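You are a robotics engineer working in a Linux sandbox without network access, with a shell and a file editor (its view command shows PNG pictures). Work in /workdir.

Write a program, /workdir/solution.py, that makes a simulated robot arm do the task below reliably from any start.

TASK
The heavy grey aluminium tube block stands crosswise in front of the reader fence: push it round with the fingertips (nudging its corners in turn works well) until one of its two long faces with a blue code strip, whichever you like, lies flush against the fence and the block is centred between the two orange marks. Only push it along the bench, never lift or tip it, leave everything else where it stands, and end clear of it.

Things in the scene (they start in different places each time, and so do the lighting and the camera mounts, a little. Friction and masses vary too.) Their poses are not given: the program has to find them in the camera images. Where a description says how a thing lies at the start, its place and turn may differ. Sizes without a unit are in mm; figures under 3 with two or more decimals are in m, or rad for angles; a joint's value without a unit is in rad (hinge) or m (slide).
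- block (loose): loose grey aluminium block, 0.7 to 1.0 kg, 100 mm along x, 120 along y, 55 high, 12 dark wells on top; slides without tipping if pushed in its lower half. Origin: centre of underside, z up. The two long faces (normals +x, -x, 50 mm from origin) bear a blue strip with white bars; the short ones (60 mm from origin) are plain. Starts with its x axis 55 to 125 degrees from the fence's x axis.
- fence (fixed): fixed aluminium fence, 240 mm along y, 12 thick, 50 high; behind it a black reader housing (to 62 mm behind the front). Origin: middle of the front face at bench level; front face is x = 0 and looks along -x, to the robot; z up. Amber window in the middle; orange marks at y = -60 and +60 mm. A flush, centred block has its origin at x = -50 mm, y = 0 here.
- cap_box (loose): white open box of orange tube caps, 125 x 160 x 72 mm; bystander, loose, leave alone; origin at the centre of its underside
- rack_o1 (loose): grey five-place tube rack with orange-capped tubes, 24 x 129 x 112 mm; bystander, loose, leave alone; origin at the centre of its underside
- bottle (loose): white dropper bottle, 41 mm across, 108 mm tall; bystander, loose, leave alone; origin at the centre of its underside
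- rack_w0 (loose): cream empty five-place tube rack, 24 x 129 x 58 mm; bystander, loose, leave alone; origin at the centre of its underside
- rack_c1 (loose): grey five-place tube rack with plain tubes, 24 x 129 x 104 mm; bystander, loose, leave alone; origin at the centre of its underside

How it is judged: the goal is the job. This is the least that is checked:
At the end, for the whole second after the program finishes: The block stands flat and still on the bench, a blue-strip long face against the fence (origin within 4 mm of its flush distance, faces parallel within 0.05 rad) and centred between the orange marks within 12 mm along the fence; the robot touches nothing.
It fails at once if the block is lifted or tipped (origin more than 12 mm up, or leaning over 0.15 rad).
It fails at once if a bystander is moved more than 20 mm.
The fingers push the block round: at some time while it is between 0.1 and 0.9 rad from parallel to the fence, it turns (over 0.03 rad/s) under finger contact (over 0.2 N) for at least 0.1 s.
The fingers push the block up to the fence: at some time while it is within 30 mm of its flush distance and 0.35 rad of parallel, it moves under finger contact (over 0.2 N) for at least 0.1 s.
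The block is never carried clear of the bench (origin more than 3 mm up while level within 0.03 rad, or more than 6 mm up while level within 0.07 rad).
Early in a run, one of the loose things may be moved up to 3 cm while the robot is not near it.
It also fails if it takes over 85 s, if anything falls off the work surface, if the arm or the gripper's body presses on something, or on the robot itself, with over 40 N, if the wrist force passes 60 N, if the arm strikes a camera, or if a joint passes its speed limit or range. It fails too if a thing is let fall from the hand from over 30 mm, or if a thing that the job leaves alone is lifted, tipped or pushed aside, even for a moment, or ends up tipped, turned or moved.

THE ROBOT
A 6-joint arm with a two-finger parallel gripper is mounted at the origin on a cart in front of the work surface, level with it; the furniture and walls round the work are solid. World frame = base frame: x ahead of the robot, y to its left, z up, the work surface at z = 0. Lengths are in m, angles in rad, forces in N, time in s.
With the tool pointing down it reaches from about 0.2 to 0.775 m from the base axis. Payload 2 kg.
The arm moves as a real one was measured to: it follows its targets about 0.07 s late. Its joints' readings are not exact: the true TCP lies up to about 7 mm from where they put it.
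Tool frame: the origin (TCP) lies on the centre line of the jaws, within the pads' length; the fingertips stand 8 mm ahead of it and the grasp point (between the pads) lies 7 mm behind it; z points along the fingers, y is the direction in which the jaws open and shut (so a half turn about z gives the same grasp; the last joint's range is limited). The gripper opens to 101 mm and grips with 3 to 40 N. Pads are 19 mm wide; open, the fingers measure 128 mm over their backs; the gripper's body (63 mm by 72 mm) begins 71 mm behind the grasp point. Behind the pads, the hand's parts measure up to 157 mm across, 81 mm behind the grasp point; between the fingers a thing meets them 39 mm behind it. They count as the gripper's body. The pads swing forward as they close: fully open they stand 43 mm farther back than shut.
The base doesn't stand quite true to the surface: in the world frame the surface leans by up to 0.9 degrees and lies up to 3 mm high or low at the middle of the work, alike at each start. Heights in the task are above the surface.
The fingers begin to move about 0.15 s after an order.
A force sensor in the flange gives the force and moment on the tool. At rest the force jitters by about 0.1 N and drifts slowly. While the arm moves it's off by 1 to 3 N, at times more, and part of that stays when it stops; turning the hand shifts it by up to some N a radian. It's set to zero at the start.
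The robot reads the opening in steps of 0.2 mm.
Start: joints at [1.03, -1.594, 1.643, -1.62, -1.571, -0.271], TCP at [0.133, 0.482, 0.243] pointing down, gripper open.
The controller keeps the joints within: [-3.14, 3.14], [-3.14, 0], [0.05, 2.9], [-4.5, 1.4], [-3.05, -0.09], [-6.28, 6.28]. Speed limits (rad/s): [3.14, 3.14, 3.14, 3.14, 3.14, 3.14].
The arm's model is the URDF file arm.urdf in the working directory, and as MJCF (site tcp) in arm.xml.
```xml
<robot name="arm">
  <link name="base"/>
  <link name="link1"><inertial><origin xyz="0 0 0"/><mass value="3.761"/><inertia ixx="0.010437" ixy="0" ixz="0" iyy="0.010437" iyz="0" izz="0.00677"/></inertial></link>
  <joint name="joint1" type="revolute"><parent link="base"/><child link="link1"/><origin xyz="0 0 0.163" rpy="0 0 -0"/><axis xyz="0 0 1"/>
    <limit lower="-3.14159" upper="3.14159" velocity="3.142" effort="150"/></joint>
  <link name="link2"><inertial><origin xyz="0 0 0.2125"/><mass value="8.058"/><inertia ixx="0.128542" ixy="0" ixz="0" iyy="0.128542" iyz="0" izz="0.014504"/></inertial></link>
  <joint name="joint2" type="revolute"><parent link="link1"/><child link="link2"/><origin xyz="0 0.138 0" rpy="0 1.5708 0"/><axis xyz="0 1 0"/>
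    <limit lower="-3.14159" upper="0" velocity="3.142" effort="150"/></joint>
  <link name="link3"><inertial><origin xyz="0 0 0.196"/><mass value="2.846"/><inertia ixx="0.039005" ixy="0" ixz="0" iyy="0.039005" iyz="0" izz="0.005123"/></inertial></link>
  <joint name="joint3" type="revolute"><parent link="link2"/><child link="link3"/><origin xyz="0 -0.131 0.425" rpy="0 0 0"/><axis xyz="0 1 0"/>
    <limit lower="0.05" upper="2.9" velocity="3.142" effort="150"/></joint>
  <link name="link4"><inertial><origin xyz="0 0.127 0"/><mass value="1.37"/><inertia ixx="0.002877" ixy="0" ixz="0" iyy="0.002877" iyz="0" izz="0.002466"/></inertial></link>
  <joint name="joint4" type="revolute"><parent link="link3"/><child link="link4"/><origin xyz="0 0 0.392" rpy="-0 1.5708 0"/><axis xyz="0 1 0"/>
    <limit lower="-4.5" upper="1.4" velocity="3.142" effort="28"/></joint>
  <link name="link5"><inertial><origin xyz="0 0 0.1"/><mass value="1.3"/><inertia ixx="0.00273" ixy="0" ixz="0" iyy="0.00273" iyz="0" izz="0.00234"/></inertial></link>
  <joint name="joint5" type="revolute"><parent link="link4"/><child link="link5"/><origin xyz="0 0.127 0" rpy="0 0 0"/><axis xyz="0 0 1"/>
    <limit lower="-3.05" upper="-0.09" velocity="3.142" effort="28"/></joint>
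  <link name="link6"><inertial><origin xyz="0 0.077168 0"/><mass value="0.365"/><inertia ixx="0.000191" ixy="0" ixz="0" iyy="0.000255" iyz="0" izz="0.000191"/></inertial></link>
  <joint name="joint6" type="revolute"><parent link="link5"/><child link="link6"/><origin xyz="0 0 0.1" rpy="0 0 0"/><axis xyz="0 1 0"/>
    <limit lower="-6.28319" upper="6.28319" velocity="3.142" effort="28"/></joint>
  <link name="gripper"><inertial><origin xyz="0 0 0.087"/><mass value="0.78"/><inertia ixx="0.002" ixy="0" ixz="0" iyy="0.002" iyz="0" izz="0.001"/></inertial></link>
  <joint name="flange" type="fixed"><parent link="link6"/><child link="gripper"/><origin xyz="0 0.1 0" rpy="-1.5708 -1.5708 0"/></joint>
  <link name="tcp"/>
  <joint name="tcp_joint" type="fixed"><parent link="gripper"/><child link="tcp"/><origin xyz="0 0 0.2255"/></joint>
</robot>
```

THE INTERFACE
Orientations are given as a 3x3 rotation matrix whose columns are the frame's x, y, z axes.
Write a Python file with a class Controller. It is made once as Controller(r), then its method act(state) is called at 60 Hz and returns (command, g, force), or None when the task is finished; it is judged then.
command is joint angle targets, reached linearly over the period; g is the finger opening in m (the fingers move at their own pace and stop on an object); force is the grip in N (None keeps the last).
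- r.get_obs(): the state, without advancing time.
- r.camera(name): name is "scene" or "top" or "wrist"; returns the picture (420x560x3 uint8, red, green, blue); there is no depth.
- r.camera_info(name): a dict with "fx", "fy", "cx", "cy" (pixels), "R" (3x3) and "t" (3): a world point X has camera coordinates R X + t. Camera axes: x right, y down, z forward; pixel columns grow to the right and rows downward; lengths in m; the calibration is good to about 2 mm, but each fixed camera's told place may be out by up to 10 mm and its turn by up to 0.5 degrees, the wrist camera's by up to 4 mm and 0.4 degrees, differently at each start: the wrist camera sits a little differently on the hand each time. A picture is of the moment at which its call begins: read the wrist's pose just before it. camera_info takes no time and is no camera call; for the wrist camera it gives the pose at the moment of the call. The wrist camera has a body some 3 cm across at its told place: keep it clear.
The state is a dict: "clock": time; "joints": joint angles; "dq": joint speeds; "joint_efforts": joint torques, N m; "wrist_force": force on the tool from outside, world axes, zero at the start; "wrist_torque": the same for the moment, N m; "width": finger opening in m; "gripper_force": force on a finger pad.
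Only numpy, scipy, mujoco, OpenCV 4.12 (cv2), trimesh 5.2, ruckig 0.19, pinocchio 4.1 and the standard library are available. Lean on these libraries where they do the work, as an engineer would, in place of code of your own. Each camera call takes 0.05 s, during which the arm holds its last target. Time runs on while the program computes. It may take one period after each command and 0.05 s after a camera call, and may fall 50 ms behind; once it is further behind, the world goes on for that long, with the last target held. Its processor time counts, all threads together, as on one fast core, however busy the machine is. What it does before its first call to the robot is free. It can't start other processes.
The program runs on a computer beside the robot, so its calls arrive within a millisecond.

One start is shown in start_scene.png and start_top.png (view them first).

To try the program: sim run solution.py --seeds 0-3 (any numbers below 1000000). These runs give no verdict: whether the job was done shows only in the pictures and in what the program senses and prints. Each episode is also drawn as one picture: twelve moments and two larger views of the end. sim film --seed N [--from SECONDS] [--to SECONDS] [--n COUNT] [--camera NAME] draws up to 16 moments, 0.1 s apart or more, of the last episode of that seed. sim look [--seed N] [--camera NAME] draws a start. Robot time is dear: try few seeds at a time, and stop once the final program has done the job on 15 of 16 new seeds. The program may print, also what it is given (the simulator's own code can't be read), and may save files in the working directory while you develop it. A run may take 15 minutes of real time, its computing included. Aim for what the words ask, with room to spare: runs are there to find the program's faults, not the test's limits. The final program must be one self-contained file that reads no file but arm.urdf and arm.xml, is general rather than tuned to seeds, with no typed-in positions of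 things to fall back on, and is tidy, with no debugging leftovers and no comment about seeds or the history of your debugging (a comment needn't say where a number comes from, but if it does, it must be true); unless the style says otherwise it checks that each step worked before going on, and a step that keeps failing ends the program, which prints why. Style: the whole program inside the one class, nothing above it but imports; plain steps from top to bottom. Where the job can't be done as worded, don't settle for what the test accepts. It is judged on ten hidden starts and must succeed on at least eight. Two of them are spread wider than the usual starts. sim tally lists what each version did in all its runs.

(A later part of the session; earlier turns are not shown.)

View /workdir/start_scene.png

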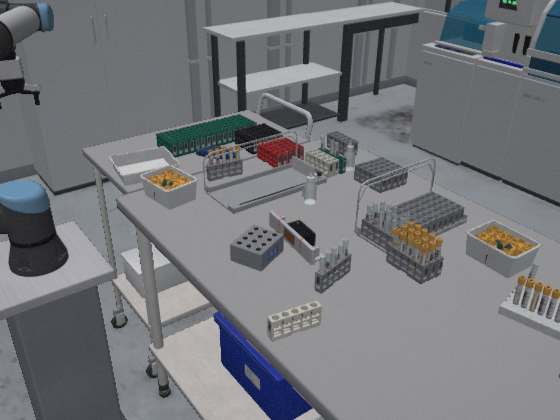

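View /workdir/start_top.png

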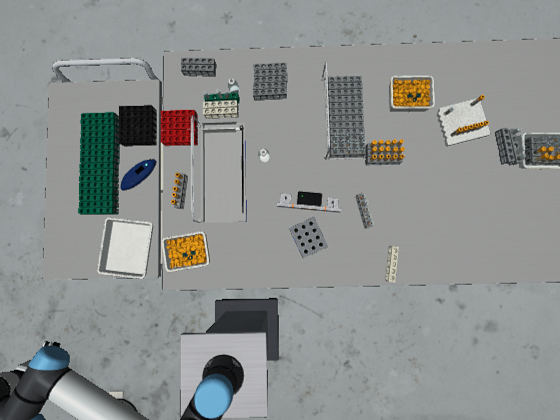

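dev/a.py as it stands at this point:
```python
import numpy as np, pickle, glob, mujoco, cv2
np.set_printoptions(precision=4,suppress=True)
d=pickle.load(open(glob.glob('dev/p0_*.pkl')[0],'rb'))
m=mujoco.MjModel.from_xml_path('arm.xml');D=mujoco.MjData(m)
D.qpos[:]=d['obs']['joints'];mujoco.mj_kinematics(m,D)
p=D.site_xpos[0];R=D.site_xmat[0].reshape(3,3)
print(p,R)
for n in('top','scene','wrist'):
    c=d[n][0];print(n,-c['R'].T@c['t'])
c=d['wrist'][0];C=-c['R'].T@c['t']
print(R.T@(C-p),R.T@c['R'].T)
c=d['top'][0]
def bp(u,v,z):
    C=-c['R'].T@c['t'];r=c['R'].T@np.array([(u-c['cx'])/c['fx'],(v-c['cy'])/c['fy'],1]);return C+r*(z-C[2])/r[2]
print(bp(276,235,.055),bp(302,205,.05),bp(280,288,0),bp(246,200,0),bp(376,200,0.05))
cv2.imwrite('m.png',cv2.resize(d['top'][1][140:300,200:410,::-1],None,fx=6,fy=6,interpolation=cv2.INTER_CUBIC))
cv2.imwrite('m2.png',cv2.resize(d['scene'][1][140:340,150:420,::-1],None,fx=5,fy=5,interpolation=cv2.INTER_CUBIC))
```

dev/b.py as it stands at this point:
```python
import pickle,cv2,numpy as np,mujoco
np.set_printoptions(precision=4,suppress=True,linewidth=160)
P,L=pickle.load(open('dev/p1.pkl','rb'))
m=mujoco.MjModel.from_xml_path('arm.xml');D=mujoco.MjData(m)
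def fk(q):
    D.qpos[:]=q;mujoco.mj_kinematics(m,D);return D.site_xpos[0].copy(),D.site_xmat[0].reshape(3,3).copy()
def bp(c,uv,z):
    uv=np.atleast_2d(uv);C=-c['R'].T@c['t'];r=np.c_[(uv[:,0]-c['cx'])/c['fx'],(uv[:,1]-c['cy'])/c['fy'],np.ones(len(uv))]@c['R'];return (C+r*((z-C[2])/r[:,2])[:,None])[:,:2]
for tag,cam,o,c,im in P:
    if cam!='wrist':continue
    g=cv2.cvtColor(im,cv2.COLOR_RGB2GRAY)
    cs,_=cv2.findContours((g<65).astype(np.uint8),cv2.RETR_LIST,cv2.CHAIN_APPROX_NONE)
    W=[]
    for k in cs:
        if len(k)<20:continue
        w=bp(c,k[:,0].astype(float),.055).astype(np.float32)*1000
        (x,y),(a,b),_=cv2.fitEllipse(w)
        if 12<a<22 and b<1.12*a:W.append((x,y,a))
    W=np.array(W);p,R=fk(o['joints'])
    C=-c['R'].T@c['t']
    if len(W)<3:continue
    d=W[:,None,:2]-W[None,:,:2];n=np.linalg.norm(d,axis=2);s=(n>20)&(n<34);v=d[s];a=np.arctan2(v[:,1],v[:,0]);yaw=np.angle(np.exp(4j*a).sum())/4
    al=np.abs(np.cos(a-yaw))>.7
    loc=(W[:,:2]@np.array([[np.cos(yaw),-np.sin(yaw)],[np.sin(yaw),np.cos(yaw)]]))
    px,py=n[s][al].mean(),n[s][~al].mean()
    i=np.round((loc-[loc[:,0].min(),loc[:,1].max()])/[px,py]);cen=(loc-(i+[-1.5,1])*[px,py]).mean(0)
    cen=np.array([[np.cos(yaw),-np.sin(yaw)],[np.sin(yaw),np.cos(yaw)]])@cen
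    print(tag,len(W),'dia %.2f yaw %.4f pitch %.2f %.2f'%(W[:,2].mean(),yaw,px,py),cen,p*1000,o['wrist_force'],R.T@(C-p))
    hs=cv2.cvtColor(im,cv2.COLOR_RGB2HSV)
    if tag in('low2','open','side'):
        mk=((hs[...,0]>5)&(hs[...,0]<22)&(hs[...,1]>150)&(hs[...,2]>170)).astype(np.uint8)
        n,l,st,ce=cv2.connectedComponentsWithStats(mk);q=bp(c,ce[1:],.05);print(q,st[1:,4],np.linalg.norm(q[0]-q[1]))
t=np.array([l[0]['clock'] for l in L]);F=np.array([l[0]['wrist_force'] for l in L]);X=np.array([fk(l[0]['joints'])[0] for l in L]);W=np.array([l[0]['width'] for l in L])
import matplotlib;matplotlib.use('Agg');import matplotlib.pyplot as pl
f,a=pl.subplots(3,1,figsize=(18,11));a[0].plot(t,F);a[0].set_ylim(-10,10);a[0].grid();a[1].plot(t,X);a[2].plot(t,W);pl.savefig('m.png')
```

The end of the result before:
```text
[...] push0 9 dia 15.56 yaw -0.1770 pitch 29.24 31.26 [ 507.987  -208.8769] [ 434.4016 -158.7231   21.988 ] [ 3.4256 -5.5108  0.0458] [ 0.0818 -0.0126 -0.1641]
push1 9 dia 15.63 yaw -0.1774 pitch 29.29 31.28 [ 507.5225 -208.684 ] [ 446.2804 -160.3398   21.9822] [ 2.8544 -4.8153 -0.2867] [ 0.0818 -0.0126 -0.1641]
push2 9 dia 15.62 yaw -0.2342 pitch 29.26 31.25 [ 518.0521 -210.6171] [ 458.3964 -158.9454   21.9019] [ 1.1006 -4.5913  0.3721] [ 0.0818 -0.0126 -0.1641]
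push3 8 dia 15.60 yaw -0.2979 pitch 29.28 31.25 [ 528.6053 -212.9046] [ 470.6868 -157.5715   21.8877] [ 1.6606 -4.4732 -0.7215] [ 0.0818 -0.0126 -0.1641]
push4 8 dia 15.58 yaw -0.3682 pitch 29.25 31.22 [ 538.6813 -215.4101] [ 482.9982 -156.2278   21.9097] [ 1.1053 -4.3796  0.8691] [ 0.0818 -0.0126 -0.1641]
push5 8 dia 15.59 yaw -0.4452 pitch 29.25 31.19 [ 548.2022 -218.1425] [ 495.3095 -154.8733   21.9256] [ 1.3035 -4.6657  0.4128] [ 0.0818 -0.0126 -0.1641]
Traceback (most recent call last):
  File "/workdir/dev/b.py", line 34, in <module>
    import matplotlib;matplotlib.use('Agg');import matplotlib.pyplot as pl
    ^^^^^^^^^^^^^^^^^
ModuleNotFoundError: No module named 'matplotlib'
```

```bash
cd /workdir; cat > solution.py <<'E'
import cv2
import mujoco
import numpy as np
from ruckig import InputParameter, Ruckig, Trajectory
from scipy.ndimage import map_coordinates
from scipy.spatial.transform import Rotation


class Controller:
    """Turns the block with corner nudges, then pushes it home against the fence.

    Points and directions in the bench plane are complex numbers x + iy. The hand's pose is
    (x, y, z, yaw, lean) of the front edge of the shut fingertips; it pushes along its yaw,
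    with the wrist camera above the block, and looks again after every short step.
    """

    PERIOD = 1 / 60
    LAST_START = 68.0           # no push is begun after this time
    LAST_STEP = 77.0            # and none is carried on after this

    # The block and the fence.
    HALF_X, HALF_Y, BLOCK_HEIGHT = 0.050, 0.060, 0.055
    WELLS = np.array([complex(0.030 * i, 0.028 * j) for i in (-1, 0, 1) for j in (-1.5, -0.5, 0.5, 1.5)])
    WELL_WIDTH = 0.015
    FENCE_HEIGHT, FENCE_THICKNESS, MARK_SPACING = 0.050, 0.012, 0.120
    HOUSING_SIZE = (0.048, 0.082)
    HOUSING_BEHIND = 0.037      # from the fence's face to the middle of the reader housing

    # The hand.
    TIP_EDGE = np.array([0.0095, 0.0, 0.008])   # in the tool frame
    LEAN = 0.14                 # the fingertips lead, so that only they touch, low on the block
    OPEN, FORK, SHUT = 0.101, 0.050, 0.0
    FORK_SETBACK = 0.008        # the tips stand this much farther back at the FORK opening
    PUSH_Z, HOVER_Z, SURVEY_Z, TRAVEL_Z = 0.015, 0.090, 0.190, 0.240
    STANDOFF = 0.014            # the fingers come down this far from the block

    # Pushing.
    CORNER_INSET = 0.016        # from the corner to the middle of the fingertips
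    SLANT = 0.26                # a nudge is aimed this far outward of the face's normal
    FRICTION_RADIUS = 0.068     # the block's friction moment over its friction force
    SQUARE = 0.15               # the two-finger push squares up this much turn by itself
    STEER = 0.22                # and can take out this much offset per distance pushed
    CREEP_GAP = 0.005
    SEATED_FORCE, BLOCKED_FORCE = 11.0, 20.0

    # What counts as done.
    GAP_OK, TURN_OK, OFFSET_OK = 0.002, 0.02, 0.005

    # The plan view: the arm's reach, on a square grid.
    CELL = 0.003
    MAP_CORNER = complex(0.15, -0.84)
    MAP_SHAPE = (560, 250)      # rows along y, columns along x

    def __init__(self, r):
        self.model = mujoco.MjModel.from_xml_path("arm.xml")
        self.data = mujoco.MjData(self.model)
        self.r = r
        self.state = r.get_obs()
        self.joints = np.array(self.state["joints"])
        self.pose = self.measured_pose()
        self.opening = self.OPEN
        self.bench_z = 0.0
        self.steps = self.run()

    def act(self, state):
        self.state = state
        try:
            next(self.steps)
        except StopIteration:
            return None
        return self.joints, self.opening, 20.0

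    # ------------------------------------------------------------------ the job

    def run(self):
        try:
            yield from self.do_job()
        except RuntimeError as reason:
            print(f"Giving up at {self.state['clock']:.1f} s: {reason}")
            yield from self.rise(self.SURVEY_Z)
        yield from self.wait(0.3)

    def do_job(self):
        # 1. Find the block, the fence and everything to keep away from in the top picture.
        yield from self.retry(self.read_top_view, "the block and the fence are not to be seen from above")

        # 2. Fly over them, measure both with the wrist camera, and again from closer.
        yield from self.survey(self.TRAVEL_Z)
        yield from self.survey(self.SURVEY_Z)
        self.nearest_x = self.block.real

        # 3. Push, each time as the latest measurement calls for, until the block is home.
        seated, failures = False, 0
        while True:
            gap, offset, turn = self.errors()
            print(f"{self.state['clock']:5.1f} s: gap {gap * 1e3:.1f} mm, "
                  f"offset {offset * 1e3:.1f} mm, turn {turn:.3f} rad")
            if seated and abs(gap) < self.GAP_OK and abs(turn) < self.TURN_OK and abs(offset) < self.OFFSET_OK:
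                print("Done: the block is flush and centred.")
                return
            if failures >= 4:
                raise RuntimeError("four pushes in a row have failed")
            if self.state["clock"] > self.LAST_START:
                raise RuntimeError("there is no time for another push")

            if abs(turn) > self.SQUARE:
                seated = False
                worked = yield from self.nudge_corner(*self.plan_nudge())
            elif abs(offset) > self.steerable(gap):
                seated = False
                worked = yield from self.push_sideways()
            else:
                seated = worked = yield from self.push_home()
                yield from self.survey(self.SURVEY_Z)
            failures = 0 if worked else failures + 1

    def survey(self, height):
        """Measures the fence and the block from just behind the fence's face, which is then hidden."""
        self.opening = self.OPEN
        ahead = np.exp(1j * self.fence_yaw)
        yield from self.fly(self.fence - 0.025 * ahead, height, self.fence_yaw)
        yield from self.retry(self.see_fence, "the fence's orange marks are not to be seen")
        yield from self.retry(self.see_block, "the block's wells are not to be seen")

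    def nudge_corner(self, face, sense, angle):
        """Turns the block by sense * angle, with the shut fingertips at one end of a face."""
        contact, pivot = self.nudge_geometry(face, sense)
        normal = 1j ** face

        def start():
            spin = np.exp(1j * self.block_yaw)
            return self.block + (contact - self.STANDOFF * normal) * spin, self.block_yaw + face * np.pi / 2

        if not (yield from self.come_down(start, self.SHUT)):
            return False
        first_yaw, first_clearance = self.block_yaw, self.fence_clearance(self.block, self.block_yaw)
        free = yield from self.slide(self.STANDOFF * np.exp(1j * self.pose[3]))
        for _ in range(int(angle / 0.05) + 6):
            left = angle - sense * (self.block_yaw - first_yaw)
            cramped = self.fence_clearance(self.block, self.block_yaw) < min(0.005, first_clearance - 0.003)
            if not free or left < 0.03 or cramped or self.state["clock"] > self.LAST_STEP:
                break
            # Swing the hand about the pivot, and bring it back to its place on the face.
            spin = np.exp(1j * self.block_yaw)
            swing = sense * min(left, 0.11)
            hand = self.measured_pose()
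            tip = complex(*hand[:2])
            slip = (((tip - self.block) / spin - contact) / normal).imag
            shift = (tip - self.block - pivot * spin) * (np.exp(1j * swing) - 1)
            shift -= 1j * normal * spin * np.clip(0.5 * slip, -0.004, 0.004)
            askew = self.wrap(hand[3] - self.block_yaw - face * np.pi / 2)
            free = yield from self.slide(shift, swing - 0.7 * askew)
            if not self.see_block():
                break
        yield from self.back_off()
        return sense * (self.block_yaw - first_yaw) > min(0.5 * angle, 0.15)

    def push_sideways(self):
        """Pushes the block along the fence until it is between the marks."""
        gap, offset, _ = self.errors()
        heading = self.fence_yaw - np.sign(offset) * np.pi / 2
        goal = self.fence - (self.HALF_X + max(gap, 0.0)) * np.exp(1j * self.fence_yaw)
        if not (yield from self.come_down(lambda: self.behind_block(heading), self.FORK)):
            return False
        arrived = yield from self.push_straight(goal, heading, 0.0)
        yield from self.back_off()
        return arrived

    def push_home(self):
        """Pushes the block up to the fence, then creeps on until the fence is felt."""
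        ahead = np.exp(1j * self.fence_yaw)
        if not (yield from self.come_down(lambda: self.behind_block(self.fence_yaw), self.FORK)):
            return False
        felt = False
        if (yield from self.push_straight(self.fence - self.HALF_X * ahead, self.fence_yaw, self.CREEP_GAP)):
            felt = not (yield from self.slide(0.018 * ahead, speed=0.004, limit=self.SEATED_FORCE))
        yield from self.back_off()
        return felt

    def push_straight(self, goal, heading, short):
        """Steers the block on both fingertips to a given distance short of the goal."""
        ahead = np.exp(1j * heading)
        _, _, turn = self.errors()
        approach = self.STANDOFF - (0.005 if self.errors()[0] < 0.01 and short else 0.0)
        free = yield from self.slide(approach * ahead)
        for _ in range(30):
            if not free or not self.see_block() or self.state["clock"] > self.LAST_STEP:
                break
            to_go = (goal - self.block) / ahead
            left = to_go.real - short
            if left < 0.001:
                return True
            step = min(left, 0.012)
            sideways = step * np.clip(to_go.imag / max(left - 0.012, 0.012), -0.35, 0.35)
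            off_centre = ((complex(*self.pose[:2]) - self.block) / ahead).imag
            sideways = np.clip(sideways, min(0.0, -0.015 - off_centre), max(0.0, 0.015 - off_centre))
            free = yield from self.slide(complex(step, sideways) * ahead, speed=0.03 if left > 0.012 else 0.015)
        return False

    def come_down(self, start, opening):
        """Lowers the fingers at start(), having checked from above that the block is where it was."""
        self.opening = opening
        for _ in range(3):
            place, yaw = start()
            yield from self.fly(place, self.HOVER_Z, yaw)
            yield from self.retry(self.see_block, "the block's wells are not to be seen")
            if abs(start()[0] - place) < 0.012:
                break
        else:
            return False
        place, yaw = start()
        yield from self.fly(place, self.HOVER_Z, yaw)
        self.zero_force()
        low = self.pose.copy()
        low[2] = self.bench_z + self.PUSH_Z - (self.FORK_SETBACK if opening else 0.0)
        if not (yield from self.move(low, 0.09, self.SEATED_FORCE)):
            print("The fingers met something on the way down.")
            yield from self.rise(self.HOVER_Z)
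            return False
        yield from self.wait(0.1)
        self.zero_force()
        return True

    def back_off(self):
        yield from self.slide(-0.008 * np.exp(1j * self.pose[3]), speed=0.06, limit=np.inf)
        yield from self.rise(self.HOVER_Z)
        yield from self.retry(self.see_block, "the block was lost from sight during a push")

    def retry(self, look, complaint):
        for _ in range(4):
            if look():
                return
            yield from self.wait(0.3)
        raise RuntimeError(complaint)

    # ------------------------------------------------------------------ geometry and planning

    @staticmethod
    def wrap(angle, period=2 * np.pi):
        return (angle + period / 2) % period - period / 2

    def to_fence(self, point):
        return (point - self.fence) * np.exp(-1j * self.fence_yaw)

    def errors(self):
        """The block's distance from flush, its offset along the fence and its turn from parallel."""
        centre = self.to_fence(self.block)
        return -centre.real - self.HALF_X, centre.imag, self.wrap(self.block_yaw - self.fence_yaw, np.pi)

    def steerable(self, gap):
        """The offset that may be left for the push home."""
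        return 0.9 * self.OFFSET_OK + self.STEER * np.maximum(gap - 0.02, 0.0)

    def extent(self, angle):
        """How far the block reaches from its centre, at an angle to its x axis."""
        return self.HALF_X * np.abs(np.cos(angle)) + self.HALF_Y * np.abs(np.sin(angle))

    def fence_clearance(self, centre, yaw):
        return -self.to_fence(centre).real - self.extent(yaw - self.fence_yaw)

    def behind_block(self, heading):
        distance = self.extent(heading - self.block_yaw) + self.STANDOFF
        return self.block - distance * np.exp(1j * heading), heading

    def nudge_geometry(self, face, sense):
        """Contact point and pivot, in the block's frame, of a nudge along i ** face."""
        depth, half_length = (self.HALF_Y, self.HALF_X) if face % 2 else (self.HALF_X, self.HALF_Y)
        contact = complex(-depth, -sense * (half_length - self.CORNER_INSET)) * 1j ** face
        force = np.exp(-1j * sense * self.SLANT) * 1j ** face
        lever = (np.conj(contact) * force).imag
        return contact, 1j * force * self.FRICTION_RADIUS ** 2 / lever

    def room_at(self, points):
        """Distance to the nearest thing to be left alone."""
        cells = (points - self.MAP_CORNER) / self.CELL
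        return map_coordinates(self.room, [cells.imag, cells.real], order=1, mode="nearest")

    def crowding(self, centre, yaw, tip, ahead):
        """Cost of having the block and the hand near the fence, other things or the bench's edge."""
        def short_of(wanted, distance):
            return (np.maximum(wanted - distance, 0.0) / 0.01) ** 2

        corners = np.array([1, 1, -1, -1]) * self.HALF_X + 1j * np.array([1, -1, 1, -1]) * self.HALF_Y
        outline = centre[:, None] + np.exp(1j * yaw) * np.r_[corners, corners.real, 1j * corners.imag]
        return (short_of(0.018, self.fence_clearance(centre, yaw))
                + 2.0 * short_of(0.035, -self.to_fence(tip - 0.012 * ahead).real - 0.008)
                + 0.2 * short_of(0.055, self.room_at(outline).min(axis=1))
                + 0.2 * short_of(0.085, self.room_at(tip - 0.025 * ahead))
                + 0.5 * short_of(self.nearest_x - 0.015, centre.real))

    def plan_nudge(self):
        """Beam search over runs of corner nudges; returns the first of the cheapest run.

        Each nudge costs 1. The run has to end square, well placed for the push home.
        """
        best = (np.inf,)
        for sense in (1, -1):
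            total = (sense * (self.fence_yaw - self.block_yaw)) % np.pi
            count = int(np.ceil(total / 0.14))
            swing = sense * total / count
            contacts, pivots = np.array([self.nudge_geometry(face, sense) for face in range(4)]).T
            centre, cost, runs = np.array([self.block]), np.array([0.5 * total]), np.full((1, 1), -1)
            for k in range(count):
                yaw = self.block_yaw + k * swing
                spin, turned = np.exp(1j * yaw), np.exp(1j * (yaw + swing))
                face = np.tile(np.arange(4), len(cost))
                centre, cost, runs = (np.repeat(a, 4, axis=0) for a in (centre, cost, runs))
                landing = centre + (contacts[face] - self.STANDOFF * 1j ** face) * spin
                cost += (face != runs[:, -1]) * (1 + self.crowding(centre, yaw, landing, 1j ** face * spin))
                centre = centre + pivots[face] * (spin - turned)
                cost += self.crowding(centre, yaw + swing, centre + contacts[face] * turned, 1j ** face * turned)
                runs = np.c_[runs, face]
                keep = np.argsort(cost + 4 * np.abs(self.to_fence(centre).imag))[:500]
                centre, cost, runs = centre[keep], cost[keep], runs[keep]
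            end = self.to_fence(centre)
            excess = np.abs(end.imag) - 0.7 * self.steerable(-end.real - self.HALF_X)
            cost += np.clip(excess / 0.005, 0.0, 1.5) + 15 * np.abs(end.imag)
            faces = runs[np.argmin(cost), 1:]
            length = np.argmax(np.r_[faces, -1] != faces[0])
            best = min(best, (cost.min(), int(faces[0]), sense, length * abs(swing)))
        return best[1:]

    # ------------------------------------------------------------------ seeing

    @staticmethod
    def project(camera, points, z):
        """Pixel columns and rows of points in a level plane."""
        seen = np.stack([points.real, points.imag, np.full(points.shape, z)], axis=-1) @ camera["R"].T + camera["t"]
        return (camera["fx"] * seen[..., 0] / seen[..., 2] + camera["cx"],
                camera["fy"] * seen[..., 1] / seen[..., 2] + camera["cy"])

    @staticmethod
    def unproject(camera, pixels, z):
        """Points in a level plane seen at the given pixels."""
        eye = -camera["R"].T @ camera["t"]
        rays = np.c_[(pixels - [camera["cx"], camera["cy"]]) / [camera["fx"], camera["fy"]], np.ones(len(pixels))]
        rays = rays @ camera["R"]
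        points = eye + rays * (z - eye[2]) / rays[:, 2:]
        return points[:, 0] + 1j * points[:, 1]

    def read_top_view(self):
        """Rough poses of the block and the fence, and the map of the free room round them."""
        camera, picture = self.r.camera_info("top"), self.r.camera("top")
        rows, columns = np.indices(self.MAP_SHAPE)
        grid = self.MAP_CORNER + self.CELL * (columns + 1j * rows)
        u, v = np.float32(self.project(camera, grid, self.BLOCK_HEIGHT))
        plan = cv2.remap(np.float32(picture), u, v, cv2.INTER_LINEAR, borderMode=cv2.BORDER_REPLICATE)
        grey = plan.mean(axis=2)

        # The block: the best match to its pattern of wells.
        patch = self.CELL * (np.arange(-18, 19) + 1j * np.arange(-18, 19)[:, None])
        matches = []
        for yaw in np.arange(0, np.pi, np.pi / 36):
            distance = np.abs(patch[..., None] - self.WELLS * np.exp(1j * yaw)).min(axis=-1)
            template = np.float32(np.clip((distance - self.WELL_WIDTH / 2) / (2 * self.CELL), -0.5, 0.5))
            _, score, _, (column, row) = cv2.minMaxLoc(cv2.matchTemplate(grey, template, cv2.TM_CCOEFF_NORMED))
            matches.append((score, yaw, row + 18, column + 18))
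        score, self.block_yaw, row, column = max(matches)
        self.block = grid[row, column]
        if score < 0.55:
            return False

        # The fence: the dark reader housing near the block.
        near = np.abs(grid - self.block) < 0.3
        bench = np.median(plan[near], axis=0)
        dark = cv2.morphologyEx(np.uint8(near & (grey < 0.68 * bench.mean())), cv2.MORPH_OPEN, np.ones((7, 7)))
        housings = []
        for contour in cv2.findContours(dark, cv2.RETR_EXTERNAL, cv2.CHAIN_APPROX_NONE)[0]:
            middle, size, angle = cv2.minAreaRect(contour)
            middle = self.MAP_CORNER + self.CELL * complex(*middle)
            misfit = np.abs(np.sort(size) * self.CELL - self.HOUSING_SIZE).sum()
            if misfit < 0.04 and abs(middle - self.block) > 0.07:
                across = np.radians(angle) + (np.pi / 2 if size[0] > size[1] else 0.0)
                housings.append((misfit + 0.1 * abs(middle - self.block), across, middle))
        if not housings:
            return False
        _, across, middle = min(housings, key=lambda housing: housing[0])
        bearing = np.angle(middle - self.block)
        self.fence_yaw = bearing + self.wrap(across - bearing, np.pi)
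        self.fence = middle - self.HOUSING_BEHIND * np.exp(1j * self.fence_yaw)

        # Other things: whatever stands out from the bench, apart from those two.
        contrast = cv2.blur(np.abs(plan - bench).max(axis=2), (5, 5)) / bench.mean()
        local, at_fence = (grid - self.block) * np.exp(-1j * self.block_yaw), self.to_fence(grid)
        on_block = (np.abs(local.real) < self.HALF_X + 0.02) & (np.abs(local.imag) < self.HALF_Y + 0.02)
        on_fence = (np.abs(at_fence.real - 0.03) < 0.055) & (np.abs(at_fence.imag) < 0.14)
        self.room = self.CELL * cv2.distanceTransform(np.uint8((contrast < 0.17) | on_block | on_fence), cv2.DIST_L2, 5)
        return True

    def see_fence(self):
        """Updates the fence's pose from the two orange marks on its top edge."""
        camera, picture = self.r.camera_info("wrist"), self.r.camera("wrist")
        orange = cv2.inRange(cv2.cvtColor(picture, cv2.COLOR_RGB2HSV), (4, 110, 110), (26, 255, 255))
        _, _, stats, centres = cv2.connectedComponentsWithStats(orange)
        blobs = centres[1:][stats[1:, cv2.CC_STAT_AREA] >= 12]
        if len(blobs) < 2:
            return False
        blobs = self.unproject(camera, blobs, self.bench_z + self.FENCE_HEIGHT)
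        sides = np.array([-0.5j, 0.5j]) * self.MARK_SPACING * np.exp(1j * self.fence_yaw)
        misses = np.abs(blobs[:, None] - (self.fence + sides))
        right, left = blobs[misses.argmin(axis=0)]
        if misses.min(axis=0).max() > 0.045 or abs(abs(left - right) - self.MARK_SPACING) > 0.008:
            return False
        self.fence_yaw = np.angle((left - right) / 1j)
        self.fence = (left + right) / 2 - self.FENCE_THICKNESS / 2 * np.exp(1j * self.fence_yaw)
        return True

    def see_block(self):
        """Updates the block's pose and the bench's height from the wells in view."""
        self.state = self.r.get_obs()
        camera, picture = self.r.camera_info("wrist"), self.r.camera("wrist")
        grey = cv2.cvtColor(picture, cv2.COLOR_RGB2GRAY)
        dark = np.uint8(grey < 0.62 * np.percentile(grey[::4, ::4], 75))
        top = self.bench_z + self.BLOCK_HEIGHT

        # Dark discs of the right size.
        wells = []
        for contour in cv2.findContours(dark, cv2.RETR_LIST, cv2.CHAIN_APPROX_NONE)[0]:
            if 20 < len(contour) < 300:
                rim = self.unproject(camera, contour[:, 0], top)
                middle = complex(*cv2.fitEllipse(np.float32(np.c_[rim.real, rim.imag] * 1e3))[0]) / 1e3
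                radii = np.abs(rim - middle)
                if (abs(2 * radii.mean() - self.WELL_WIDTH) < 0.003 and radii.std() < 0.0005
                        and abs(middle - self.block) < 0.11):
                    wells.append(middle)
        wells = np.array(wells)
        links = (wells[:, None] - wells).ravel()
        links = links[np.abs(np.abs(links) - 0.029) < 0.005]
        if len(links) < 8:
            return False

        # The grid's direction, then its place: wells where discs are seen, none where it is light.
        yaw = self.block_yaw + self.wrap(np.angle(np.sum(links ** 4)) / 4 - self.block_yaw, np.pi / 2)
        pattern = self.WELLS * np.exp(1j * yaw)
        trials = []
        for centre in wells[np.argmin(np.abs(wells - self.block))] - pattern:
            misses = np.abs(wells[:, None] - (centre + pattern))
            found = misses.min(axis=0) < 0.008
            u, v = self.project(camera, centre + pattern, top)
            light = map_coordinates(dark, [v, u], order=0, cval=1) == 0
            score = found.sum() - light.sum() - 10 * abs(centre - self.block)
            trials.append((score, self.WELLS[found], wells[misses.argmin(axis=0)[found]]))
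        _, model, seen = max(trials, key=lambda trial: trial[0])
        if len(seen) < 4:
            return False

        # A similarity fit; its scale tells how far below the camera the wells really are.
        design = np.c_[np.ones(len(model)), model]
        centre, spin = np.linalg.lstsq(design, seen, rcond=None)[0]
        if np.abs(design @ [centre, spin] - seen).max() > 0.002:
            return False
        eye = -camera["R"].T @ camera["t"]
        self.block = complex(*eye[:2]) + (centre - complex(*eye[:2])) / abs(spin)
        self.block_yaw += self.wrap(np.angle(spin) - self.block_yaw)
        if len(seen) >= 8:
            self.bench_z = eye[2] - (eye[2] - top) / abs(spin) - self.BLOCK_HEIGHT
        return True

    # ------------------------------------------------------------------ moving

    def tool_frame(self, joints):
        self.data.qpos[:] = joints
        mujoco.mj_kinematics(self.model, self.data)
        mujoco.mj_comPos(self.model, self.data)
        site = self.data.site("tcp")
        return site.xpos.copy(), site.xmat.reshape(3, 3).copy()

    def measured_pose(self):
        position, axes = self.tool_frame(self.state["joints"])
        return np.r_[position + axes @ self.TIP_EDGE, np.arctan2(axes[1, 0], axes[0, 0]), np.arcsin(axes[2, 0])]

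    def command(self, pose):
        """Sets the joint targets for a hand pose close to the last one."""
        wanted = Rotation.from_euler("ZYX", [pose[3], -pose[4], np.pi]).as_matrix()
        joints, jacobian = self.joints.copy(), np.zeros((6, 6))
        for _ in range(3):
            position, axes = self.tool_frame(joints)
            mujoco.mj_jacSite(self.model, self.data, jacobian[:3], jacobian[3:], self.model.site("tcp").id)
            error = np.r_[pose[:3] - wanted @ self.TIP_EDGE - position, Rotation.from_matrix(wanted @ axes.T).as_rotvec()]
            joints += np.linalg.solve(jacobian, error)
        low, high = self.model.jnt_range.T
        if np.any(joints < low) or np.any(joints > high) or np.abs(joints - self.joints).max() > 2.8 * self.PERIOD:
            raise RuntimeError("the arm cannot reach where it has to go")
        self.joints, self.pose = joints, pose

    def zero_force(self):
        self.force_zero = np.array(self.state["wrist_force"])

    def move(self, goal, speed, limit=np.inf):
        """Moves in a straight line; stops and returns False if the force passes the limit."""
        start, change = self.pose, goal - self.pose
        length = max(np.linalg.norm(change[:3]), 0.2 * np.abs(change[3:]).max(), 1e-6)
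        request, profile = InputParameter(1), Trajectory(1)
        request.target_position = [length]
        request.max_velocity, request.max_acceleration, request.max_jerk = [speed], [0.8], [12.0]
        Ruckig(1).calculate(request, profile)
        for tick in range(1, int(profile.duration / self.PERIOD) + 2):
            self.command(start + change * profile.at_time(tick * self.PERIOD)[0][0] / length)
            yield
            if np.linalg.norm(self.state["wrist_force"] - self.force_zero) > limit:
                return False
        return True

    def slide(self, shift, turn=0.0, speed=0.04, limit=BLOCKED_FORCE):
        return (yield from self.move(self.pose + [shift.real, shift.imag, 0.0, turn, 0.0], speed, limit))

    def rise(self, height):
        yield from self.move(self.pose + [0, 0, max(self.bench_z + height - self.pose[2], 0.0), 0, 0], 0.2)

    def fly(self, place, height, yaw):
        """Goes to a pose above the things on the bench, and waits for the arm and the fingers."""
        yaw = self.fence_yaw + self.wrap(yaw - self.fence_yaw)
        self.zero_force()
        goal = np.array([place.real, place.imag, self.bench_z + height, yaw, self.LEAN])
        if not (yield from self.move(goal, 0.35, 30.0)):
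            raise RuntimeError("the hand met something on its way")
        for _ in range(int(3.0 / self.PERIOD)):
            yield
            if np.abs(self.state["dq"]).max() < 0.02 and abs(self.state["width"] - self.opening) < 0.003:
                return
        raise RuntimeError("the arm or the fingers did not get to their place")

    def wait(self, seconds):
        for _ in range(round(seconds / self.PERIOD)):
            yield
E
cat > dev/t_top.py <<'E'
import sys;sys.path.insert(0,'.')
import pickle,glob,cv2,numpy as np,time
from solution import Controller
d=pickle.load(open(glob.glob('dev/p0_*.pkl')[0],'rb'))
class R:
    def get_obs(s):return d['obs']
    def camera_info(s,n):return d[n][0]
    def camera(s,n):return s.im
out=[]
for k in range(48):
    r=R();r.im=cv2.imread(f'dev/tops/{k}.png')[...,::-1].copy();c=Controller(r)
    t=time.process_time();ok=c.read_top_view();t=time.process_time()-t
    if not ok:print(k,'FAIL');continue
    c.nearest_x=c.block.real;e0=c.errors();im=r.im[...,::-1].copy();S=2
    im=cv2.resize(im,None,fx=S,fy=S)
    def px(p):
        u,v=c.project(d['top'][0],np.atleast_1d(p),.055);return np.int32(np.c_[u+.5,v+.5]*S)
    rr,cc=np.nonzero(c.room==0);p=px(c.MAP_CORNER+c.CELL*(cc+1j*rr));p=p[(p[:,0]>=0)&(p[:,0]<560*S)&(p[:,1]>=0)&(p[:,1]<420*S)];im[p[:,1],p[:,0]]=(0,0,255)
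    cv2.polylines(im,[px(c.fence+np.array([.12j,-.12j])*np.exp(1j*c.fence_yaw))],False,(0,255,0))
    seq=[];t2=time.process_time()
    while abs(c.errors()[2])>c.SQUARE and len(seq)<8:
        f,s,a=c.plan_nudge();ct,pv=c.nudge_geometry(f,s);seq.append((f,s,round(float(a),2)))
        aa=np.exp(1j*(c.block_yaw+s*np.linspace(0,a,8)));cen=c.block+pv*(aa[0]-aa)
        cv2.polylines(im,[px(cen+ct*aa)],False,(0,255,255));cv2.circle(im,tuple(map(int,px(cen[0]+ct*aa[0])[0])),3,(0,255,255))
        c.block=cen[-1];c.block_yaw+=s*a
        cv2.polylines(im,[px(c.block+aa[-1]*np.array([.05+.06j,.05-.06j,-.05-.06j,-.05+.06j]))],True,(255,0,0))
    print(k,'%.2f %.2f'%(t,time.process_time()-t2),np.round(e0,3),seq,np.round(c.errors(),3),'side' if abs(c.errors()[1])>c.steerable(c.errors()[0]) else '')
    out.append(im[160*S:310*S,220*S:410*S])
for j in range(2):
    o=out[j*24:j*24+24];o+=[o[0]*0]*(25-len(o));cv2.imwrite(f'm{j}.png',np.vstack([np.hstack(o[i:i+5]) for i in range(0,25,5)]))
P,L=pickle.load(open('dev/p1.pkl','rb'))
r=R();r.im=P[0][4];c=Controller(r);c.read_top_view();print(c.block,c.block_yaw,c.fence,c.fence_yaw)
for tag,cam,o,ci,im in P[2:]:
    if cam!='wrist':continue
    d['wrist']=(ci,);r.im=im;t=time.process_time();b=c.see_block();t=time.process_time()-t;f=c.see_fence()
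    print(tag,b,np.round(c.block*1e3,1),round(c.block_yaw,3),round(c.bench_z*1e3,1),f,np.round(c.fence*1e3,1),round(c.fence_yaw,3),round(t,3))
E
python3 dev/t_top.py
```

View /workdir/m0.png

```text
0 0.13 0.27 [ 0.058  0.04  -1.282] [(2, 1, 0.26), (1, 1, 0.13), (2, 1, 0.64), (3, 1, 0.26)] [ 0.022 -0.002  0.   ] 
1 0.12 0.13 [ 0.075 -0.013  1.484] [(0, -1, 0.81), (3, -1, 0.67)] [ 0.024 -0.002  0.   ] 
2 0.12 0.12 [0.061 0.023 1.065] [(1, -1, 0.27), (3, -1, 0.67)] [ 0.043 -0.014  0.133] side
3 0.12 0.16 [ 0.083 -0.004  1.172] [(2, -1, 0.39), (0, -1, 0.78)] [0.043 0.004 0.   ] 
4 0.10 0.08 [ 0.067 -0.011  1.153] [(2, -1, 0.38), (0, -1, 0.77)] [ 0.027 -0.004  0.   ] 
5 0.09 0.08 [ 0.084 -0.008  0.976] [(3, -1, 0.56), (1, -1, 0.42)] [ 0.059 -0.003  0.   ] 
6 0.09 0.11 [0.048 0.013 1.325] [(2, 1, 0.42), (0, 1, 0.7), (2, 1, 0.7)] [0.026 0.003 0.   ] 
7 0.08 0.08 [ 0.079  0.036 -1.162] [(2, 1, 0.9), (3, 1, 0.26)] [ 0.028 -0.001  0.   ] 
8 0.08 0.11 [ 0.053 -0.008  1.396] [(0, -1, 0.56), (1, -1, 0.28), (3, -1, 0.56)] [0.038 0.008 0.   ] 
9 0.09 0.15 [ 0.054  0.051 -1.134] [(2, 1, 0.13), (1, 1, 0.13), (3, 1, 0.25), (1, 1, 0.63)] [ 0.075 -0.001  0.   ] 
10 0.09 0.09 [ 0.065 -0.037 -1.131] [(0, 1, 0.75), (2, 1, 0.38)] [0.069 0.002 0.   ] 
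11 0.10 0.11 [0.085 0.042 1.135] [(3, -1, 0.38), (1, -1, 0.25), (3, -1, 0.5)] [0.046 0.003 0.   ] 
12 0.11 0.11 [ 0.072 -0.027  1.079] [(3, -1, 0.4), (1, -1, 0.4), (0, -1, 0.27)] [ 0.042 -0.006  0.   ] 
13 0.10 0.15 [0.088 0.044 1.001] [(1, 1, 0.27), (3, 1, 0.27), (2, 1, 1.2), (3, 1, 0.4)] [ 0.039 -0.007  0.   ] 
14 0.09 0.07 [ 0.063  0.004 -1.309] [(0, 1, 0.52), (2, 1, 0.79)] [0.023 0.007 0.   ] side
15 0.11 0.09 [ 0.067 -0.032  1.365] [(0, 1, 0.96), (2, 1, 0.82)] [0.016 0.003 0.   ] 
16 0.10 0.08 [ 0.062 -0.044 -1.136] [(0, 1, 0.76), (2, 1, 0.38)] [ 0.066 -0.006  0.   ] 
17 0.10 0.11 [ 0.082 -0.011 -1.413] [(0, 1, 0.64), (3, 1, 0.26), (1, 1, 0.51)] [0.098 0.014 0.   ] 
18 0.11 0.12 [ 0.048  0.009 -1.452] [(0, -1, 0.52), (1, -1, 0.39), (3, -1, 0.78)] [0.044 0.006 0.   ] 
19 0.10 0.13 [ 0.074  0.02  -1.515] [(0, 1, 0.41), (1, 1, 0.14), (2, 1, 0.96)] [ 0.03  -0.002  0.   ] 
20 0.13 0.09 [ 0.072 -0.038 -0.993] [(1, 1, 0.25), (3, 1, 0.74)] [0.052 0.008 0.   ] 
21 0.10 0.08 [0.061 0.047 1.131] [(2, -1, 0.38), (0, -1, 0.75)] [0.023 0.054 0.   ] side
22 0.11 0.14 [ 0.067  0.047 -1.185] [(0, 1, 0.26), (2, 1, 0.53), (1, 1, 0.39)] [0.063 0.    0.   ] 
23 0.13 0.19 [0.061 0.037 1.19 ] [(3, -1, 0.13), (1, -1, 0.4), (3, -1, 0.66)] [ 0.047 -0.001  0.   ] 
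24 0.12 0.13 [0.067 0.006 1.07 ] [(2, -1, 0.4), (0, -1, 0.67)] [0.035 0.006 0.   ] 
25 0.12 0.18 [ 0.086 -0.03  -1.205] [(3, 1, 0.54), (1, 1, 0.13), (3, 1, 0.4)] [ 0.027  0.012 -0.134] side
26 0.11 0.15 [0.054 0.017 1.047] [(0, -1, 0.26), (1, -1, 0.26), (3, -1, 0.52)] [0.041 0.009 0.   ] 
27 0.10 0.18 [0.05  0.031 1.176] [(0, 1, 0.13), (2, 1, 0.52), (0, 1, 0.52), (2, 1, 0.79)] [0.015 0.001 0.   ] 
28 0.11 0.07 [ 0.087 -0.017 -1.079] [(2, 1, 0.4), (3, 1, 0.67)] [0.037 0.005 0.   ] 
29 0.11 0.09 [ 0.081 -0.052  1.456] [(2, -1, 0.26), (0, -1, 1.19)] [ 0.02  -0.003  0.   ] 
30 0.11 0.13 [0.057 0.039 1.102] [(3, -1, 0.14), (1, -1, 0.28), (3, -1, 0.69)] [ 0.03  -0.006  0.   ] 
31 0.09 0.08 [ 0.07   0.012 -1.4  ] [(2, 1, 0.76), (3, 1, 0.64)] [0.019 0.003 0.   ] 
32 0.10 0.13 [ 0.061  0.045 -1.372] [(0, 1, 0.41), (2, 1, 0.55), (1, 1, 0.41)] [0.057 0.007 0.   ] 
33 0.08 0.13 [ 0.064 -0.011 -1.541] [(0, 1, 0.64), (3, 1, 0.26), (1, 1, 0.64)] [0.081 0.004 0.   ] 
34 0.09 0.11 [ 0.069  0.028 -1.122] [(0, 1, 0.25), (2, 1, 0.87)] [0.021 0.002 0.   ] 
35 0.11 0.09 [ 0.086 -0.054 -1.047] [(0, 1, 0.39), (3, 1, 0.52)] [ 0.07   0.015 -0.131] 
36 0.11 0.19 [ 0.061  0.    -1.163] [(1, 1, 0.13), (2, 1, 0.52), (3, 1, 0.52)] [0.028 0.003 0.   ] 
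37 0.10 0.08 [ 0.075 -0.007  1.092] [(2, -1, 0.41), (0, -1, 0.68)] [ 0.043 -0.006  0.   ] 
38 0.12 0.14 [ 0.055 -0.03   1.396] [(0, -1, 0.56), (1, -1, 0.42), (3, -1, 0.42)] [0.06  0.005 0.   ] 
39 0.10 0.13 [0.065 0.028 1.246] [(2, -1, 0.42), (3, -1, 0.42), (1, -1, 0.42)] [0.062 0.005 0.   ] 
40 0.13 0.19 [0.062 0.042 1.424] [(2, -1, 0.52), (0, -1, 0.52), (3, -1, 0.39)] [ 0.026 -0.     0.   ] 
41 0.13 0.18 [ 0.052 -0.008 -1.484] [(0, -1, 0.28), (2, -1, 0.69), (0, -1, 0.69)] [ 0.026 -0.007  0.   ] side
42 0.13 0.12 [ 0.084  0.048 -1.272] [(2, 1, 1.02), (3, 1, 0.25)] [0.032 0.001 0.   ] 
43 0.09 0.10 [ 0.063 -0.025  1.309] [(2, -1, 0.39), (0, -1, 0.79)] [ 0.024 -0.012  0.131] side
44 0.10 0.09 [0.084 0.028 1.396] [(2, 1, 1.07), (3, 1, 0.67)] [ 0.04  -0.004  0.   ] 
45 0.09 0.12 [ 0.065  0.03  -1.484] [(2, 1, 0.27), (0, 1, 0.4), (2, 1, 0.81)] [ 0.023 -0.001  0.   ] 
46 0.10 0.12 [ 0.052 -0.043 -1.286] [(0, -1, 1.06), (1, -1, 0.13), (3, -1, 0.66)] [ 0.029 -0.003 -0.   ] 
47 0.10 0.14 [ 0.053 -0.017 -1.125] [(2, 1, 0.25), (1, 1, 0.25), (3, 1, 0.62)] [0.035 0.    0.   ] 
(0.513-0.20099999999999996j) 1.3962634015954636 (0.5918062022336356-0.2846530345888696j) -0.46364755735119856
open True (509.9-204.1j) 1.392 6.3 True (588-287.8j) -0.454 0.01
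60 True (509.9-204.1j) 1.393 6.3 True (587.8-287.3j) -0.461 0.007
shut True (509.9-204.1j) 1.393 6.3 True (588-287.8j) -0.454 0.008
low True (509.3-204.8j) 1.393 6.3 False (588-287.8j) -0.454 0.005
low2 False (509.3-204.8j) 1.393 6.3 True (588.4-288.2j) -0.453 0.004
side True (511.9-202j) 1.394 6.3 True (585.7-286.3j) -0.452 0.005
touch False (511.9-202j) 1.394 6.3 False (585.7-286.3j) -0.452 0.003
touch60 False (511.9-202j) 1.394 6.3 False (585.7-286.3j) -0.452 0.003
pre True (508.8-206.1j) 1.393 5.6 False (585.7-286.3j) -0.452 0.005
down True (508.4-206.8j) 1.393 5.6 False (585.7-286.3j) -0.452 0.005
push0 True (508.4-206.7j) 1.394 5.4 False (585.7-286.3j) -0.452 0.004
push1 True (508.4-206.6j) 1.393 5.6 False (585.7-286.3j) -0.452 0.004
push2 True (519-208.4j) 1.337 5.5 False (585.7-286.3j) -0.452 0.005
push3 True (529.6-210.5j) 1.272 5.5 False (585.7-286.3j) -0.452 0.004
push4 True (539.8-212.9j) 1.202 5.4 False (585.7-286.3j) -0.452 0.006
push5 True (549.4-215.5j) 1.125 5.3 False (585.7-286.3j) -0.452 0.005
```

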